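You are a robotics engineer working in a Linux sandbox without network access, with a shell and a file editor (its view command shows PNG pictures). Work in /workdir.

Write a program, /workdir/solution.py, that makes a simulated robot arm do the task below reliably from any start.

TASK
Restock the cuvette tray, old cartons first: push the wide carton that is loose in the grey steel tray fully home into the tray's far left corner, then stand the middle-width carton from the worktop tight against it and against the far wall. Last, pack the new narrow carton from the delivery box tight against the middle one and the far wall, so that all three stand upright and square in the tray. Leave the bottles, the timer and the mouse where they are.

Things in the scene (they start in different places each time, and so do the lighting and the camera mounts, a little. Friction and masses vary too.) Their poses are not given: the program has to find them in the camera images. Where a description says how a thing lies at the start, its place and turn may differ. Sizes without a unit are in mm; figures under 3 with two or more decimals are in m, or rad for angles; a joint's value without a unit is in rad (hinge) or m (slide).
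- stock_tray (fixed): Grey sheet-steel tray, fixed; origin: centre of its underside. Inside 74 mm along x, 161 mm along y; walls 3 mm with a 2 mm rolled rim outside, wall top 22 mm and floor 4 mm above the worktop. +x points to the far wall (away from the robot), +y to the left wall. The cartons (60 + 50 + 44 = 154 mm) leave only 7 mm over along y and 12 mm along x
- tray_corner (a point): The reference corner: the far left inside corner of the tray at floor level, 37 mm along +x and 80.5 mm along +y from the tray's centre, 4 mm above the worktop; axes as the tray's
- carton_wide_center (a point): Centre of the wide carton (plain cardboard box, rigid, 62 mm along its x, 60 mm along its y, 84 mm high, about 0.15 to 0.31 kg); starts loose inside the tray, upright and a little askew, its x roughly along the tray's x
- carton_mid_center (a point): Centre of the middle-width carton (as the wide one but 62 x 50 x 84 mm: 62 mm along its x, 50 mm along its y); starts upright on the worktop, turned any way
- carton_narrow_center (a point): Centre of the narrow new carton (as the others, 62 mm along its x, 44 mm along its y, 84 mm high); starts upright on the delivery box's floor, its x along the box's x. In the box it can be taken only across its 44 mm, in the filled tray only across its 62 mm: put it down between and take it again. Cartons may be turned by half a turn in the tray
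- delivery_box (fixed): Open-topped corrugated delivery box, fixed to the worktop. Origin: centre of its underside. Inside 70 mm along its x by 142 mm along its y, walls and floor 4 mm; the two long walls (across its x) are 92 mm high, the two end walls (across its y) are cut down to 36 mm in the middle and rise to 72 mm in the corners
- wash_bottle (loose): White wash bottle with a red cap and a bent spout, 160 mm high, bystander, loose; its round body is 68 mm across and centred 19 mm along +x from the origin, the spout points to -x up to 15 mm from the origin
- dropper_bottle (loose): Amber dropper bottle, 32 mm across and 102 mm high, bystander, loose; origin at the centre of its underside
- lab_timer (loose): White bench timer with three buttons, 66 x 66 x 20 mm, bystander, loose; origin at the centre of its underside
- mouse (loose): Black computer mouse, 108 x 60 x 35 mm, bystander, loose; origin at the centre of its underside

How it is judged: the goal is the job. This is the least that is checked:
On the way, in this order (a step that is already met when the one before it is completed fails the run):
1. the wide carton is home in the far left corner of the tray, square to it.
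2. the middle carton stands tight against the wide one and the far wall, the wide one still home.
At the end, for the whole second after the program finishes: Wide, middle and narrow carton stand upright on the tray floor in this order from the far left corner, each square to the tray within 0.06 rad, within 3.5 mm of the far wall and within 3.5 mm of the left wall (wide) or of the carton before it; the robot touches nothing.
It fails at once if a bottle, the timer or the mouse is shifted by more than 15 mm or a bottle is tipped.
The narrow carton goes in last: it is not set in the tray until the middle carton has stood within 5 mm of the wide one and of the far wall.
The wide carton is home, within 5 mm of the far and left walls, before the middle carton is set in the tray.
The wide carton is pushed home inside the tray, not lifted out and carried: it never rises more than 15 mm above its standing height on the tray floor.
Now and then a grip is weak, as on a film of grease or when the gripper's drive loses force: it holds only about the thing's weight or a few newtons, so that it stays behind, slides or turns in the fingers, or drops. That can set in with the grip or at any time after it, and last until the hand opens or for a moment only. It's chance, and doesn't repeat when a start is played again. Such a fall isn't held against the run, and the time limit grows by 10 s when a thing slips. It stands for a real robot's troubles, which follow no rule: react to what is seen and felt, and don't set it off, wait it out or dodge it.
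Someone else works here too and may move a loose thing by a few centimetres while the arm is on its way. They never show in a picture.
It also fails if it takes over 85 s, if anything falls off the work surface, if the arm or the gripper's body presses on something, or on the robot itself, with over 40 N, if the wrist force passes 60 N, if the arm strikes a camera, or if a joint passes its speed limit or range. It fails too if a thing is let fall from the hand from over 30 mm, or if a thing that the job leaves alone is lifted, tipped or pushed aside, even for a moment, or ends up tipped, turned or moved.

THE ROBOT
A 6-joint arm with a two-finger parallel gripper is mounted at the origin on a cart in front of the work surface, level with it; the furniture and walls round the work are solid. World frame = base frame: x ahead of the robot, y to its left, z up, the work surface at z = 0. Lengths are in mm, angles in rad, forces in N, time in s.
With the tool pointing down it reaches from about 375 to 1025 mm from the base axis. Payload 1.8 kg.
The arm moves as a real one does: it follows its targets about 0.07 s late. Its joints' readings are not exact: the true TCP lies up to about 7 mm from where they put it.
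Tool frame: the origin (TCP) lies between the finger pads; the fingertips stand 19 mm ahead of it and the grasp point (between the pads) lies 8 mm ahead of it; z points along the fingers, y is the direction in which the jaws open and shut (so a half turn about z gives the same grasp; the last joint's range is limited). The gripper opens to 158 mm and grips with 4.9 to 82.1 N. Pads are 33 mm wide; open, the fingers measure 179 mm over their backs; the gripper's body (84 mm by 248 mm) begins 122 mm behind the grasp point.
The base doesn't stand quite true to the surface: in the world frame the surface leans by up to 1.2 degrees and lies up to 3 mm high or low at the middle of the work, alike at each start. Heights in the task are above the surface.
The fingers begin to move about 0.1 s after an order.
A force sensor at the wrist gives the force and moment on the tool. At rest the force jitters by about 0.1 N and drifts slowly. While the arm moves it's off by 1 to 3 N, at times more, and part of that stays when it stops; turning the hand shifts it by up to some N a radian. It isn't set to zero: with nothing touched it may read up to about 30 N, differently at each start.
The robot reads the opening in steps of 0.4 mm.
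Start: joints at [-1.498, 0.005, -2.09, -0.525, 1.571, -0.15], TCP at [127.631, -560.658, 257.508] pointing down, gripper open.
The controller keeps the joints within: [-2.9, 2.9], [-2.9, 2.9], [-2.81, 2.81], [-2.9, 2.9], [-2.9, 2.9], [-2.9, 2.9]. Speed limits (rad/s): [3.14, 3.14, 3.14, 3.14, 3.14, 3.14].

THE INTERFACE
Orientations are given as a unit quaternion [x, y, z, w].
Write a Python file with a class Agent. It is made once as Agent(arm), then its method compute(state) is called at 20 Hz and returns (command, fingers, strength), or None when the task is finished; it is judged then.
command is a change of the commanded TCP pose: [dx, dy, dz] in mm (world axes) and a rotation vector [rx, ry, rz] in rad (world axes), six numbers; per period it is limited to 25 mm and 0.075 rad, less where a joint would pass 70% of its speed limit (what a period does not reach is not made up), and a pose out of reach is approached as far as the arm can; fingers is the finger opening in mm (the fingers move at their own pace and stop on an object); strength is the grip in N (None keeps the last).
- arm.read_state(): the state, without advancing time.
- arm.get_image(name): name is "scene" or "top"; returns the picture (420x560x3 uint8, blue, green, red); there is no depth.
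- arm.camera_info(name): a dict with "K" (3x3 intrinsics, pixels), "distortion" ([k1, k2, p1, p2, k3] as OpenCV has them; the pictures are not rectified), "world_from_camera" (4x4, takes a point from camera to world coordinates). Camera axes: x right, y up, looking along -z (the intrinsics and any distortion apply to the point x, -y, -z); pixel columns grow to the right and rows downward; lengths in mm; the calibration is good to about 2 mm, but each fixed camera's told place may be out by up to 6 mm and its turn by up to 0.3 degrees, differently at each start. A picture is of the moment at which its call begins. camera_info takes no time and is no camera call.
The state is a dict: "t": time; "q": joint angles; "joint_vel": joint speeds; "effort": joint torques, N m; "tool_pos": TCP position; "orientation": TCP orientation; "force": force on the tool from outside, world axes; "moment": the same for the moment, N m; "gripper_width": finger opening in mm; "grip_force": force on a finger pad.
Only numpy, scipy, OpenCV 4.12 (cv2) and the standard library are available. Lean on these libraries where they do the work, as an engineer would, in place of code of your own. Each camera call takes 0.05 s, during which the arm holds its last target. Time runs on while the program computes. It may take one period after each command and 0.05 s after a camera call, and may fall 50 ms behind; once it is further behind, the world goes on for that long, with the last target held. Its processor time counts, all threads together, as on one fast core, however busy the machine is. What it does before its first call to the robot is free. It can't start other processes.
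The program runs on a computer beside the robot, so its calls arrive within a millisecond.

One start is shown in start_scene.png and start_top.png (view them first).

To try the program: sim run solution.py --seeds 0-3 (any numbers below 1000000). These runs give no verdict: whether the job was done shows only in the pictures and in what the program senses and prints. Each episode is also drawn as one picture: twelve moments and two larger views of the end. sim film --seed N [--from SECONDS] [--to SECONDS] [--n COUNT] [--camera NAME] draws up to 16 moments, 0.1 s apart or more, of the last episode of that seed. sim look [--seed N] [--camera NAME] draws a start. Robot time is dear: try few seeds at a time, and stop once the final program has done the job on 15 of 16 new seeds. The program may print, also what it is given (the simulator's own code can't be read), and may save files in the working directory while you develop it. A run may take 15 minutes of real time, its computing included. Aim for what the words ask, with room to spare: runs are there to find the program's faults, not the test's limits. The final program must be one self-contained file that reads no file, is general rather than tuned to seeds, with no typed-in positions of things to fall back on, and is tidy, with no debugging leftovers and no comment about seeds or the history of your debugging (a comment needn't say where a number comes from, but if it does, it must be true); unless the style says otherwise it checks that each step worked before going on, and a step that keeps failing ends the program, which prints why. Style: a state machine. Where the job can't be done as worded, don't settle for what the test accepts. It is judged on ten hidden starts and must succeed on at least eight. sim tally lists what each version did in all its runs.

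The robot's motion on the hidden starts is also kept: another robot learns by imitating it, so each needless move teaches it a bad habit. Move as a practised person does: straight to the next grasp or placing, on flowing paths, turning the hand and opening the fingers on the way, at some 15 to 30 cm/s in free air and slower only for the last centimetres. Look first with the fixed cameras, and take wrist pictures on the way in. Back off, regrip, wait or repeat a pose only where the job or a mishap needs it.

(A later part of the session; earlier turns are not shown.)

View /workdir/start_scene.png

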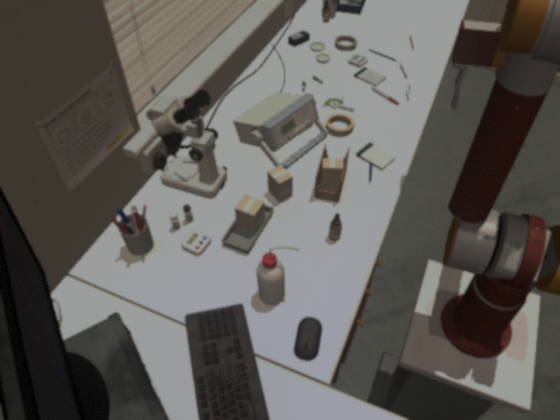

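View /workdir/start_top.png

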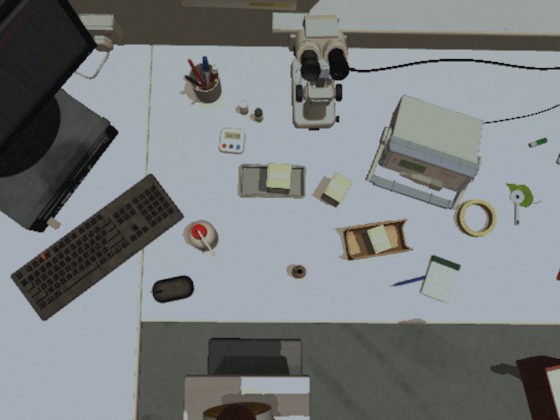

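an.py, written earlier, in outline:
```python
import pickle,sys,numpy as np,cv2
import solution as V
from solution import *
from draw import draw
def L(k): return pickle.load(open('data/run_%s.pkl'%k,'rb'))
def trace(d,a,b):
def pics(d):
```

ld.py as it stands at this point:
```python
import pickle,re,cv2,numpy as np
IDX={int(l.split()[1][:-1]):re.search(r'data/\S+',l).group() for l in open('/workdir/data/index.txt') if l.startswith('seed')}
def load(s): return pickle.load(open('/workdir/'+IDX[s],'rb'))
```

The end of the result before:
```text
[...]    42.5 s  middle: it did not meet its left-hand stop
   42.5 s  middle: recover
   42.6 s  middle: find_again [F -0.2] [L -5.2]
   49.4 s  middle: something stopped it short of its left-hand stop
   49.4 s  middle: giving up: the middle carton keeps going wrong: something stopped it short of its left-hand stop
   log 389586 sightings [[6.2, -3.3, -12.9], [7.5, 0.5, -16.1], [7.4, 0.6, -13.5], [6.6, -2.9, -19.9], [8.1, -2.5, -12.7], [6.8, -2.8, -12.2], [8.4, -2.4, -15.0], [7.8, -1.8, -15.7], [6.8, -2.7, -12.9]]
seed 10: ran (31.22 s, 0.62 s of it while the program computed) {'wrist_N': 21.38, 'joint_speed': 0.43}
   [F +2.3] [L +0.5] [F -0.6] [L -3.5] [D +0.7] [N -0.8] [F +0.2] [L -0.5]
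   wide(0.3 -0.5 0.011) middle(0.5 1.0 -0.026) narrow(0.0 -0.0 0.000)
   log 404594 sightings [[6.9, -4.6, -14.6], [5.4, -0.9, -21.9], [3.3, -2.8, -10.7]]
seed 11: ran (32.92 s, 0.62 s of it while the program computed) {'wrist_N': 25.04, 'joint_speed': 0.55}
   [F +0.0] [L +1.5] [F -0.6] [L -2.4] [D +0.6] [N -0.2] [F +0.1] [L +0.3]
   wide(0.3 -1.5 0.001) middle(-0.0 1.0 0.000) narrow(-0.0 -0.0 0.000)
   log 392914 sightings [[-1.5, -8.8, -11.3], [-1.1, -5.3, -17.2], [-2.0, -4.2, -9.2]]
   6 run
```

```bash
cd /workdir; python3 an.py 416898 t 8.8 10.5;echo; python3 an.py 416898 t 20.8 22.1; echo; python3 an.py 416707 t 25.6 26.9; echo; python3 an.py 416707 t 12.6 15.5 | awk 'NR%2'; python3 an.py 416707 f 7 12|cut -c1-130; python3 an.py 404594 f 7 12|cut -c1-130;  python3 an.py 389586 f 30 31
```

View /workdir/z.png

```text
8.82 [ 368.7 -135.4  110.6] [ 3.2  1.2 20.4] [0. 0. 0.] [0. 0. 0.] w97.9 g0.0 cpu0 
8.87 [ 368.7 -135.4  103.1] [ 2.7  0.6 21. ] [-1.4 -0.8 -1. ] [-2.  5. -1.] w97.9 g0.0 cpu0 
8.92 [ 368.3 -135.5   95.6] [ 2.8  1.2 20.6] [ 0.9 -0.3 -1.6] [10. -0.  0.] w97.9 g0.0 cpu0 
8.97 [ 368.  -135.6   88.1] [ 2.8  1.  20.1] [ 1.6 -0.5 -2.6] [ 0.  5. -1.] w97.9 g0.0 cpu0 
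9.02 [ 367.7 -135.7   81. ] [ 3.2  1.2 19.6] [ 1.5  0.5 -2.1] [ 7. -2. -2.] w97.9 g0.0 cpu0 
9.07 [ 367.4 -135.9   74.9] [ 3.4  1.2 18.1] [ 1.3  1.4 -1.2] [ 5. -1. -1.] w97.9 g0.0 cpu0 
9.12 [ 367.1 -135.9   70.4] [ 3.1  1.1 15.2] [ 1.7 -0.2 -2.3] [ 2. -0. -0.] w97.9 g0.0 cpu0 
9.17 [ 367.  -136.    67.6] [ 2.7  1.2 11.2] [ 1.2  0.6 -0.8] [ 4. -1. -1.] w97.9 g0.0 cpu0 ['grip']
9.22 [ 366.9 -136.1   66.4] [2.1 1.4 6.9] [ 0.2  0.9 -2.1] [ 3. -0. -1.] w97.9 g0.0 cpu0 
9.27 [ 367.  -136.2   66. ] [1.5 1.5 3.6] [-0.5  0.6 -2.7] [ 4.  3. -2.] w97.9 g0.0 cpu0 
9.32 [ 367.  -136.2   66. ] [1.6 1.4 1.9] [-0.2 -0.1 -2.1] [ 6.  1. -1.] w91.4 g0.0 cpu0 
9.37 [ 367.  -136.2   66. ] [1.9 0.9 1.6] [-0.2  0.5 -1.6] [ 5. -1. -1.] w79.6 g0.0 cpu0 
9.42 [ 367.  -136.2   66. ] [2.1 0.3 1.9] [-0.4  0.3 -1.3] [ 2. -1. -1.] w65.5 g0.0 cpu0 
9.47 [ 367.  -136.2   66. ] [2.2 0.3 1.9] [ 0.6  0.5 -1.3] [  2. -15.   1.] w62.3 g19.7 cpu0 
9.52 [ 367.  -136.2   66.3] [2.1 0.3 1.6] [ 0.7  0.6 -1.6] [ 13. -17.   1.] w62.3 g19.7 cpu3 ['carry']
9.57 [ 367.  -136.2   67.4] [2.2 0.3 0.5] [0.2 1.6 1.9] [37.  2.  2.] w62.3 g19.7 cpu0 
9.62 [ 367.  -136.2   69.8] [ 2.2  0.2 -1.9] [0.7 1.6 0.7] [ 39. -17.   1.] w62.3 g19.7 cpu0 
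9.67 [ 367.  -136.2   74. ] [ 2.1  0.2 -6. ] [ 2.6  1.4 -1.4] [ 28. -52.  -0.] w62.3 g19.7 cpu0 
9.72 [ 367.  -136.2   79.7] [ -0.7  -0.4 -11.6] [ 0.7 -1.8 -4.6] [-23.  -9.  -1.] w62.3 g19.7 cpu0 
9.77 [ 367.  -136.2   86.7] [ -3.8   1.3 -17.2] [-0.2  0.5 -5.1] [-2. 10. -1.] w62.3 g19.7 cpu0 
9.82 [ 367.3 -136.2   95. ] [ -5.8   3.1 -21.7] [ 0.3  1.9 -5.5] [23.  0. -2.] w62.3 g19.7 cpu0 
9.87 [ 368.2 -136.1  104.5] [ -7.6   3.  -25.1] [-0.7  0.4 -5.1] [-2. 11. -1.] w62.3 g19.7 cpu0 
9.92 [ 370.1 -136.   115.5] [ -8.6   2.8 -27.8] [ 0.7  0.8 -3.5] [ 7. -4.  3.] w61.9 g20.0 cpu0 
9.97 [ 373.9 -135.4  127.5] [-11.5   1.8 -30.2] [ 0.3 -0.6 -5.1] [ 6. -2.  0.] w61.9 g20.0 cpu0 
10.02 [ 379.2 -134.9  139.5] [-15.6   0.5 -31.9] [-2.   1.3 -4.5] [ 6. 12. -0.] w58.3 g0.0 cpu0 
10.07 [ 385.  -134.3  149.8] [-18.1  -0.8 -30.2] [-0.7  1.8 -2.4] [ 1. 13.  0.] w52.9 g0.0 cpu0 ['it slipped out of the fingers', 'recover']
10.12 [ 390.5 -133.8  157.6] [-17.9  -1.6 -25.2] [-1.6  2.1 -1.6] [7. 6. 0.] w51.1 g0.0 cpu0 
10.17 [ 395.2 -133.3  163. ] [-15.6  -2.7 -18.3] [-0.6  1.3 -0.7] [4. 0. 0.] w50.4 g0.0 cpu0 
10.22 [ 398.2 -133.1  165.9] [-11.9  -3.4 -11.6] [ 1.  -0.   0.7] [ 3. -7. -1.] w56.9 g0.0 cpu0 
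10.27 [ 400.  -132.9  167.7] [-8.5 -3.6 -7.1] [ 2.5 -1.   1.2] [  2. -10.  -1.] w68.8 g0.0 cpu0 
10.32 [ 400.9 -132.8  168.5] [-6.1 -3.3 -4.7] [ 0.9 -1.4  0.2] [  3. -12.  -2.] w77.4 g0.0 cpu0 
10.37 [ 401.2 -132.8  168.8] [-5.1 -2.9 -3.8] [-0.1  0.6 -1.6] [ 2. -6. -2.] w80.3 g0.0 cpu0 
10.42 [ 401.2 -132.8  169.1] [-4.7 -2.3 -3.6] [-0.3 -0.  -2.1] [ 5. -1. -1.] w81.4 g0.0 cpu1 ['find_again']
10.47 [ 401.2 -132.8  169.4] [-4.2 -1.9 -3.5] [ 0.   0.4 -1.8] [ 6. -3. -1.] w81.7 g0.0 cpu0 

20.82 [ 481.5 -280.    79.5] [ 1.6  1.4 15.9] [0. 0. 0.] [0. 0. 0.] w72.0 g0.0 cpu0 
20.87 [ 481.3 -280.2   74.7] [ 1.8  1.7 13.4] [0.9 1.2 1.1] [ 3. -5.  1.] w72.0 g0.0 cpu0 
20.92 [ 481.3 -280.3   71.8] [1.4 1.7 9.5] [0.7 0.7 1.3] [-2. -0. -0.] w72.0 g0.0 cpu0 ['grip']
20.97 [ 481.3 -280.5   70.4] [0.9 2.  5.2] [ 0.7  1.3 -1.1] [ 2. -3. -0.] w72.0 g0.0 cpu1 
21.02 [ 481.4 -280.7   70. ] [0.4 2.2 1.7] [-0.3  1.5 -1.9] [ 2. -1.  0.] w72.0 g0.0 cpu0 
21.07 [ 481.4 -280.7   70. ] [ 0.3  1.7 -0. ] [-0.2  0.7 -1.1] [ 1.  1. -1.] w65.5 g0.0 cpu0 
21.12 [ 481.4 -280.7   70. ] [ 0.7  0.9 -0.1] [ 0.4  0.9 -0. ] [-1. -2. -0.] w53.3 g0.0 cpu0 
21.17 [ 481.4 -280.7   70. ] [1.  0.5 0.4] [ 0.5  0.2 -0.8] [-1. -5. -4.] w43.9 g12.0 cpu0 
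21.22 [ 481.4 -280.7   70.1] [1.  0.5 0.2] [ 0.6  1.1 -0.6] [ 5. -3. -3.] w43.9 g19.9 cpu8 ['set_aside']
21.27 [ 481.4 -280.7   70.5] [ 1.   0.5 -0.2] [ 1.   1.  -1.8] [  5. -19.  -3.] w43.9 g19.9 cpu0 
21.32 [ 481.4 -280.7   71.3] [ 1.   0.4 -1. ] [ 1.7  0.8 -1.5] [ -4. -40.  -0.] w43.9 g19.9 cpu0 
21.37 [ 481.4 -280.7   72.7] [ 0.8  0.4 -2.4] [0.5 1.5 0.3] [ 25. -10.   2.] w43.9 g15.0 cpu0 
21.42 [ 481.4 -280.7   74.6] [ 0.6  0.1 -4.3] [0.5 1.4 0.5] [15. -6.  2.] w43.9 g5.3 cpu0 
21.47 [ 481.4 -280.7   76.9] [ 0.2 -0.2 -6.1] [ 0.3  1.9 -0.5] [13.  3.  1.] w43.9 g4.7 cpu0 
21.52 [ 481.4 -280.7   79.4] [ 0.1 -0.3 -7. ] [ 0.3  1.9 -0.3] [11.  6.  2.] w43.9 g4.6 cpu0 
21.57 [ 481.4 -280.7   82.3] [ 0.1 -0.3 -7.6] [0.  1.3 1. ] [ 2. -6.  1.] w43.9 g4.6 cpu0 
21.62 [ 481.4 -280.7   86.4] [-0.5 -0.  -9.7] [ 0.3  0.2 -0.3] [-9. -3. -0.] w43.9 g4.6 cpu0 
21.67 [ 481.4 -280.7   91.8] [ -1.3   0.5 -12.9] [0.2 0.  0.3] [-13.  -8.  -1.] w43.9 g4.6 cpu0 
21.72 [ 481.4 -280.7   98.4] [ -2.4   1.2 -16.7] [ 0.7 -0.1  0.8] [-16.  -6.  -2.] w43.9 g4.6 cpu0 
21.77 [ 481.4 -280.7  105.9] [ -3.4   1.9 -20.2] [ 0.9  0.9 -1.1] [-10.  -1.  -2.] w43.9 g4.6 cpu0 
21.82 [ 481.4 -280.7  113.4] [ -3.6   2.2 -21.7] [ 0.5 -0.4 -0.6] [-7. -1. -1.] w43.9 g4.6 cpu0 
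21.87 [ 481.4 -280.7  120.9] [ -3.3   2.  -21.7] [ 1.5 -0.1 -0.2] [-6. -2. -0.] w43.9 g4.6 cpu0 
21.92 [ 481.4 -280.7  128.4] [ -2.7   1.8 -21.1] [0.1 2.2 0.4] [ 6. -6. -2.] w40.3 g0.0 cpu0 
21.97 [ 479.1 -279.2  115.3] [-0.  0.  0.] [0.2 1.7 0.6] [ 4. -5. -2.] w34.9 g0.0 cpu0 ['it slipped out of the fingers', 'recover']
22.02 [ 479.1 -279.2  115.3] [ 0.6 -0.7  7.7] [-2.8  2.7 -0. ] [20. 34. -1.] w33.1 g0.0 cpu0 
22.07 [ 479.1 -279.2  115.3] [ 5.7 -3.2 10.8] [5.5 0.6 9.3] [-14. -57.  -1.] w32.4 g0.0 cpu0 

25.62 [659.5 -98.   93.5] [ 0.  -1.1  0.1] [0. 0. 0.] [0. 0. 0.] w61.9 g20.0 cpu0 
25.68 [659.6 -97.3  93.5] [ 0.1 -2.   0.3] [ 0.  -0.5  0.5] [-8. -2. -1.] w61.9 g20.0 cpu0 
25.73 [659.6 -96.6  93.5] [ 0.5 -2.2  0.6] [ 0.3 -0.3  1. ] [-5. -8. -0.] w61.9 g20.0 cpu0 
25.77 [659.7 -95.9  93.5] [ 0.6 -2.   0.6] [0.1 0.2 0.6] [ 1. -9.  0.] w61.9 g20.0 cpu0 
25.82 [659.8 -95.2  93.5] [ 0.2 -2.1  0.3] [0.1 0.3 0. ] [ -9. -12.  -1.] w61.9 g20.0 cpu0 
25.88 [659.9 -94.5  93.5] [-0.1 -2.5  0.1] [ 0.2 -0.7  0.5] [-33.  -9.  -1.] w61.9 g20.0 cpu0 
25.93 [659.9 -93.8  93.5] [-0.2 -2.9  0.1] [ 0.1 -1.1  0.6] [-42.  -3.   2.] w61.9 g20.0 cpu0 
25.98 [660.  -93.1  93.5] [-0.2 -3.3  0.1] [ 0.1 -1.2  0.6] [-68.  -1.  -1.] w61.9 g20.0 cpu1 
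26.02 [660.1 -92.4  93.5] [-0.3 -3.9  0.2] [-0.3 -2.6  1. ] [-92.  14.   0.] w61.9 g20.0 cpu0 
26.07 [660.2 -91.7  93.5] [-0.4 -4.4  0.2] [-0.7 -3.6  1.3] [-117.   18.    1.] w61.9 g20.0 cpu1 
26.12 [659.7 -97.4  93.5] [0.2 1.5 0.3] [-0.6 -4.8  1.6] [-147.   19.    2.] w61.9 g20.0 cpu1 ['touched its neighbour, -0.7 mm from where it was expected']
26.18 [659.7 -97.4  92.5] [0.2 1.6 1.4] [-0.5 -5.1  1.5] [-173.   14.    1.] w61.9 g20.0 cpu0 
26.23 [659.7 -97.4  90.7] [0.2 1.5 3.1] [-0.3 -4.6  0.6] [-164.    3.   -3.] w61.9 g20.0 cpu0 
26.27 [659.7 -97.4  88.2] [0.4 1.1 5.3] [-2.1 -4.6  2.2] [-115.   48.    3.] w61.9 g20.0 cpu0 
26.32 [659.6 -97.6  85.3] [1.1 1.5 7.4] [-2.  -4.1  3.7] [-160.   46.   -4.] w61.9 g20.0 cpu0 
26.38 [659.6 -97.8  82.3] [1.7 1.6 8.7] [-1.7 -4.1  4.3] [-164.   33.   -6.] w61.9 g20.0 cpu0 
26.43 [660.  -97.9  79.4] [1.5 1.5 8.7] [-0.5 -4.7  3.8] [-152.    1.   -6.] w61.9 g20.0 cpu0 
26.48 [660.6 -98.   76.5] [0.5 1.6 7.8] [ 0.2 -3.9  2.1] [-167.    3.   -8.] w61.9 g20.0 cpu1 
26.52 [661.1 -98.   74.2] [-0.4  1.7  6.6] [ 0.1 -5.5  2. ] [-162.   18.   -7.] w61.9 g20.0 cpu0 
26.57 [661.5 -98.1  72.6] [-0.4  1.6  5. ] [ 0.5 -4.7  2.1] [-152.   12.   -6.] w61.9 g20.0 cpu0 
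26.62 [661.7 -98.1  71.7] [-0.6  1.6  2.9] [ 0.2 -5.   3.6] [-159.    3.   -6.] w61.9 g20.0 cpu0 
26.68 [661.5 -95.7  72.7] [ 0. -0.  0.] [-6.8 -0.8 19.6] [-46. 273.  -4.] w61.9 g20.0 cpu0 ['the hand ran into something', 'recover']
26.73 [661.5 -95.7  72.7] [ 0.5 -0.  -0. ] [-7.2 -2.3 18. ] [-72. 286.  -0.] w61.9 g20.1 cpu0 
26.77 [661.5 -95.7  72.7] [ 0.4 -0.1 -0. ] [-6.4 -2.1 15.7] [-67. 242.   3.] w61.9 g20.1 cpu0 
26.82 [661.5 -95.7  73. ] [ 1.   3.5 -1.5] [1.6 1.4 1.9] [  7. -24.  -0.] w68.4 g0.0 cpu0 ['find_again']
26.88 [661.5 -95.7  74.1] [-0.6  5.3 -3.9] [-1.4  3.2  0.7] [35. 13.  0.] w77.0 g0.0 cpu0 

12.62 [662.9 -72.5 105.4] [ -2.5 -13.4  15.6] [0. 0. 0.] [0. 0. 0.] w61.9 g20.0 cpu0 
12.72 [663.9 -61.2  99.2] [ -2.9 -17.6   8.7] [-2.1 -4.4 -0.4] [-35.  15.   0.] w61.9 g20.0 cpu0 
12.82 [664.5 -54.3  93.9] [ -1.2 -12.3   7.4] [-1.5 -2.   0.9] [-18.  12.   0.] w61.9 g20.0 cpu0 
12.93 [664.6 -53.   88.3] [ 0.8 -2.3  8.4] [-1.9  0.2  1.6] [12.  4.  1.] w61.9 g20.0 cpu0 
13.03 [665.1 -53.1  82.3] [ 0.3 -0.5  8.2] [-0.9 -2.3  1.6] [-15.  11.   1.] w61.9 g20.0 cpu0 
13.12 [666.2 -53.2  76.8] [-1.1 -0.5  6.6] [-2.2 -2.9  1.2] [-20.  14.   1.] w61.9 g20.0 cpu0 
13.22 [667.  -53.3  73.8] [-1.2 -0.4  3.2] [-1.6 -2.9  0.4] [-19.   4.   1.] w61.9 g20.0 cpu0 
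13.32 [667.8 -53.4  73.4] [-2.6 -0.  -1.2] [-1.8 -3.5  1.9] [-11.  27.   1.] w61.9 g20.0 cpu1 ['push_home']
13.43 [669.2 -53.5  73.4] [-3.   0.1 -1.1] [-1.8 -2.9  3.9] [-15.  22.   0.] w61.9 g20.0 cpu0 
13.53 [670.6 -53.7  73.4] [-3.3  0.3 -1.1] [-1.9 -3.   0.7] [-16.  17.   1.] w61.9 g20.0 cpu0 
13.62 [671.9 -53.8  73.4] [-2.2  0.2 -0.5] [-1.6 -2.6  0.3] [-18.  13.   1.] w61.9 g20.0 cpu0 
13.72 [673.3 -54.   73.4] [-2.6  0.1 -0.8] [-6.2 -2.6  1.5] [ -5. 151.   6.] w61.9 g20.0 cpu1 
13.82 [672.1 -52.4  73.4] [-1.  -1.5 -1.2] [-11.1  -1.8   6.9] [ 15. 300.   8.] w61.9 g20.0 cpu0 
13.93 [670.8 -50.9  73.4] [ 0.2 -2.9 -1.3] [-8.9 -3.7  3.7] [-33. 231.   8.] w61.9 g20.0 cpu0 
14.03 [669.6 -49.4  73.4] [ 1.5 -3.8 -1.2] [-8.9 -4.3  4.3] [-56. 224.   8.] w61.9 g20.0 cpu0 
14.12 [669.1 -47.9  73.4] [ 1.9 -3.8 -1.4] [-5.4 -4.3  5.3] [-65. 122.   6.] w61.9 g20.0 cpu0 
14.22 [669.7 -46.5  73.4] [ 1.3 -3.  -1.4] [-2.  -3.7  2.7] [-41.   3.   1.] w61.9 g20.0 cpu0 
14.32 [670.5 -45.2  73.4] [ 0.2 -2.9 -1.2] [-1.3 -5.   1.5] [-74.  -6.  -1.] w61.9 g20.0 cpu0 
14.43 [671.3 -43.9  73.4] [-0.4 -2.6 -0.9] [-1.3 -5.2  1.6] [-81.   4.  -0.] w61.9 g20.0 cpu0 
14.53 [672.2 -42.6  73.4] [-1.1 -2.7 -0.6] [-1.8 -6.3  2.2] [-113.   16.    5.] w61.9 g20.0 cpu0 
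14.62 [673.  -41.3  73.4] [-1.9 -3.9 -0.6] [-2.1 -8.3  3. ] [-161.   29.   12.] w61.9 g20.0 cpu0 
14.72 [673.7 -39.9  73.4] [-2.6 -5.1 -0.4] [ -3.2 -10.3   4.6] [-210.   57.   17.] w61.9 g20.0 cpu0 
14.82 [671.2 -44.8  72.9] [ 0.  -0.   0.2] [ -4.5 -11.3   4.8] [-252.  103.   25.] w61.9 g20.0 cpu0 ['touched its left-hand stop, +4.6 mm from where it was expected']
14.93 [671.2 -44.8  72.1] [0.  0.  1.1] [-3.4 -9.9  3.2] [-237.   66.   19.] w61.9 g20.0 cpu0 
15.03 [671.2 -44.8  71.2] [ 0. -0.  2.] [-2.2 -9.6  1.5] [-219.   33.    7.] w61.9 g20.0 cpu0 
15.22 [671.2 -44.8  71.2] [2.6 7.5 3.3] [-0.3  2.2  4.7] [44.  3.  2.] w77.0 g0.0 cpu3 ['reach']
15.32 [671.2 -44.8  74.7] [ 1.6  2.6 -1. ] [-1.4 -6.6  2.9] [-57.  18.  -0.] w81.4 g0.0 cpu0 
15.43 [671.2 -44.8  84.6] [  2.2   5.7 -10. ] [-0.2 -0.3  3.2] [ 6. -5.  1.] w82.1 g0.0 cpu0 
7.28 [4, 5] (62.0, 50.0, 84.0) [ 596.8 -291.2   42. ] yaw 0.74 [-0.098, -0.098, 0.011] q0.58 33
9.18 [6, 7] (49.7, 245.0, 96.5) [ 624.  -195.2  332.7] yaw -1.11 [0.53, -0.272, -0.004, 0.42] q0.40 121
9.18 [6, 7] (62.0, 50.0, 84.0) [ 596.8 -290.8   42. ] yaw 0.70 [-0.031, 0.211, -0.027] q0.58 57
9.22 [6, 7] (62.0, 60.0, 84.0) [680.6   2.2  46. ] yaw -0.11 [-0.153, -0.265, -0.002] q0.69 94
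8.11 [4, 5] (62.0, 50.0, 84.0) [442.7 -63.4  42. ] yaw -0.09 [-0.172, -0.282, 0.025] q0.58 54
10.06 [6, 7] (49.7, 245.0, 96.5) [512.9 -51.3 366. ] yaw -1.69 [-1.542, 3.662, -0.007, 3.136] q0.57 85
10.06 [6, 7] (62.0, 50.0, 84.0) [442.7 -63.1  42. ] yaw -0.10 [-0.049, 0.241, -0.01] q0.57 70
10.11 [6, 7] (62.0, 60.0, 84.0) [630.   23.9  46. ] yaw -0.15 [-0.274, 0.491, -0.003] q0.53 81
30.35 [15, 16] (62.0, 60.0, 84.0) [632.4  15.2  46. ] yaw 0.18 [0.064, 0.186, 0.006] q0.65 50
30.35 [15, 16] (62.0, 50.0, 84.0) [641.9 -39.2  46. ] yaw 0.17 [0.133, 0.023, -0.0] q0.00 18
30.35 [15, 16] (62.0, 50.0, 84.0) [639.9 -28.3  46. ] yaw 0.17 [-1.4, 8.717, -0.008] q0.37 31
30.35 [15, 16] (62.0, 50.0, 84.0) [638.3 -35.1  46. ] yaw 2.93 [0.955, 0.452, -0.034] q0.21 31
30.35 [15, 16] (62.0, 50.0, 84.0) [694.6  27.7  42. ] yaw 0.07 [0.106, 1.929, 0.066] q0.09 64
30.35 [15, 16] (62.0, 50.0, 84.0) [638.2 -40.   46. ] yaw 0.73 [-0.187, 5.52, 0.207] q0.14 31
30.35 [15, 16] (62.0, 50.0, 84.0) [643.8 -45.9  46. ] yaw 2.69 [-1.712, -0.845, -0.099] q0.16 33
30.35 [15, 16] (62.0, 50.0, 84.0) [582.7  16.2  42. ] yaw 2.82 [1.823, -2.235, 0.023] q0.04 41
30.75 [17, 18] (49.7, 245.0, 96.5) [646.4 -81.7 352.5] yaw -1.40 [1.784, 0.65, 0.0, 2.68] q0.49 100
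30.75 [17, 18] (62.0, 50.0, 84.0) [640.1 -29.2  46. ] yaw 0.18 [0.167, -0.844, 0.012] q0.38 31
30.75 [17, 18] (62.0, 50.0, 84.0) [641.7 -38.5  46. ] yaw 0.17 [0.019, 0.004, -0.001] q0.00 18
30.75 [17, 18] (62.0, 50.0, 84.0) [678.3  33.1  42. ] yaw 1.61 [-6.918, 0.143, -0.135] q0.09 55
30.75 [17, 18] (62.0, 50.0, 84.0) [691.5  33.9  42. ] yaw 0.26 [-0.374, -2.516, 0.081] q0.04 56
30.75 [17, 18] (62.0, 50.0, 84.0) [637.8 -40.   46. ] yaw 0.73 [-1.597, 4.515, 0.209] q0.19 30
30.75 [17, 18] (62.0, 50.0, 84.0) [575.2  18.3  42. ] yaw 2.92 [0.109, -3.221, -0.051] q0.10 44
30.75 [17, 18] (62.0, 50.0, 84.0) [641.1 -35.3  46. ] yaw 3.13 [2.872, 2.584, 0.162] q0.20 31
30.80 [17, 18] (62.0, 60.0, 84.0) [632.4  15.3  46. ] yaw 0.17 [-0.002, 0.1, -0.004] q0.60 48
```

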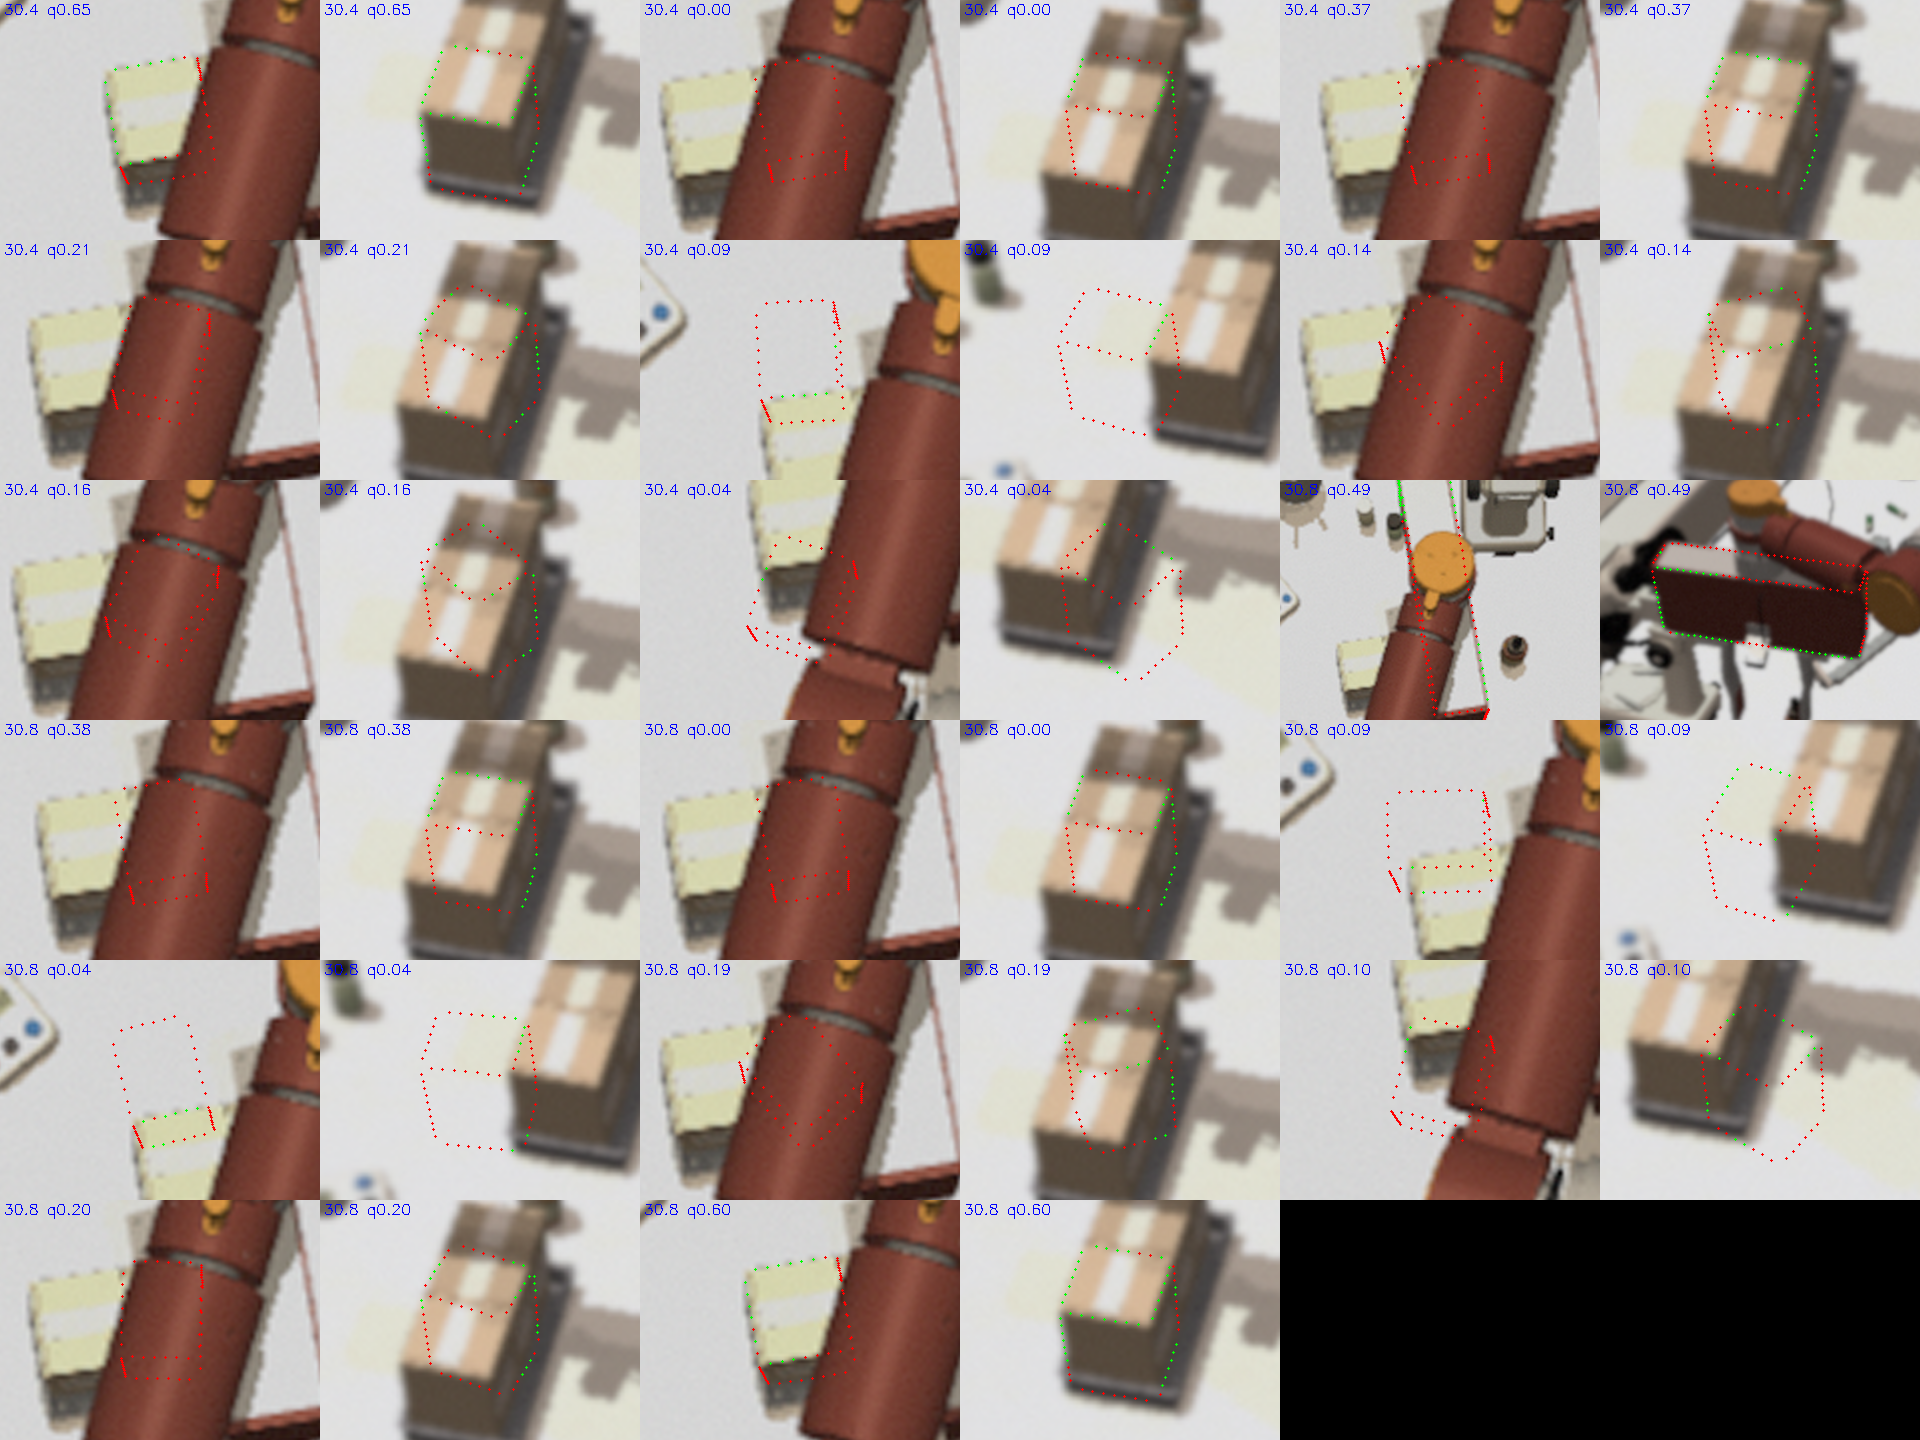

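```bash
cd /workdir; cat > t12.py <<'E'
from an import *
import re,os
from ld import IDX
for k,t in ((416898,1.9),(390859,3.0),(401646,4.6),(389586,8.6)):
    d=L(k); b=max([f for f in d['fits'] if f[0]==0 and f[2][0][0]==CARTONS['middle']],key=lambda f:f[3][1])[2][0][1][:3,3]
    T=np.array([r['t'] for r in d['log']]); D=np.array([r['pos']-b for r in d['log']])
    for dt in (-.5,-.2,0,.2):
        i=np.argmin(abs(T-t-dt)); print(k,dt,D[i],round(np.linalg.norm(D[i][:2])),round(np.linalg.norm(D[i])),end=' | ')
    print(); print('   looks',[(round(st['t'],1),round(np.linalg.norm(Hand.reading(st)[:3,3]-b))) for n,st,im in d['ims'][:8]])
E
python3 t12.py
python3 - <<'E'
from an import *
ims=[]
for k in (390859,404594,392914,417577):
    d=L(k); P=np.array([r['pos'] for r in d['log']]); T=np.array([r['t'] for r in d['log']]); h=np.array([r['held'] for r in d['log']])
    im=np.full((520,1700,3),255,np.uint8)
    for n,x in d['things'].items():
        f=Block(*x).footprint(); cv2.polylines(im,[np.c_[250-f[:,1]*.7,560-f[:,0]*.7].astype(np.int32)],True,(160,160,160))
    v=np.linalg.norm(np.diff(P,axis=0),axis=1)/np.diff(T)
    for i in range(len(P)-1):
        c=(0,0,255) if h[i] else (255,0,0)
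        cv2.line(im,(int(250-P[i,1]*.7),int(560-P[i,0]*.7)),(int(250-P[i+1,1]*.7),int(560-P[i+1,0]*.7)),c)
        X=lambda j:int(650+T[j]*31)
        cv2.line(im,(X(i),int(290-P[i,2])),(X(i+1),int(290-P[i+1,2])),c)
        if i: cv2.line(im,(X(i-1),int(500-v[i-1]*.6)),(X(i),int(500-v[i]*.6)),(0,120,0))
    ims.append(im[:510])
cv2.imwrite('z.png',cv2.vconcat(ims))
E
```

View /workdir/z.png

```text
416898 -0.5 [-181.8 -297.2  205.2] 348 404 | 416898 -0.2 [-127.8 -235.   190.2] 268 328 | 416898 0 [ -91.8 -193.6  179.8] 214 280 | 416898 0.2 [ -55.9 -152.3  170.3] 162 235 | 
   looks [(0.0, 519), (0.1, 520), (2.8, 143), (3.0, 144), (6.7, 181), (6.7, 181), (8.0, 136), (8.1, 130)]
390859 -0.5 [ -82.3 -160.6  179.6] 180 255 | 390859 -0.2 [-31.  -95.7 163.9] 101 192 | 390859 0 [  5.  -54.2 155.4] 54 165 | 390859 0.2 [ 40.3 -13.3 146.3] 42 152 | 
   looks [(0.0, 619), (0.1, 619), (3.3, 153), (3.5, 156), (7.5, 191), (7.6, 191), (8.8, 146), (8.9, 137)]
401646 -0.5 [-103.8  141.4  154.3] 175 234 | 401646 -0.2 [-94.8 149.  119.8] 177 213 | 401646 0 [-94.4 148.8  89.5] 176 198 | 401646 0.2 [-94.  148.8  59.3] 176 186 | 
   looks [(0.0, 724), (0.1, 725), (3.4, 239), (3.5, 235), (9.0, 142), (9.2, 134), (9.4, 121), (9.5, 113)]
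389586 -0.5 [201.2 -96.8  59.5] 223 231 | 389586 -0.2 [185.6 -91.8  96.4] 207 228 | 389586 0 [137.1 -69.2 103.6] 154 185 | 389586 0.2 [ 88.6 -46.3 106.1] 100 146 | 
   looks [(0.0, 767), (0.1, 767), (3.2, 339), (3.4, 337), (7.5, 228), (7.5, 228), (8.9, 134), (9.1, 127)]
```

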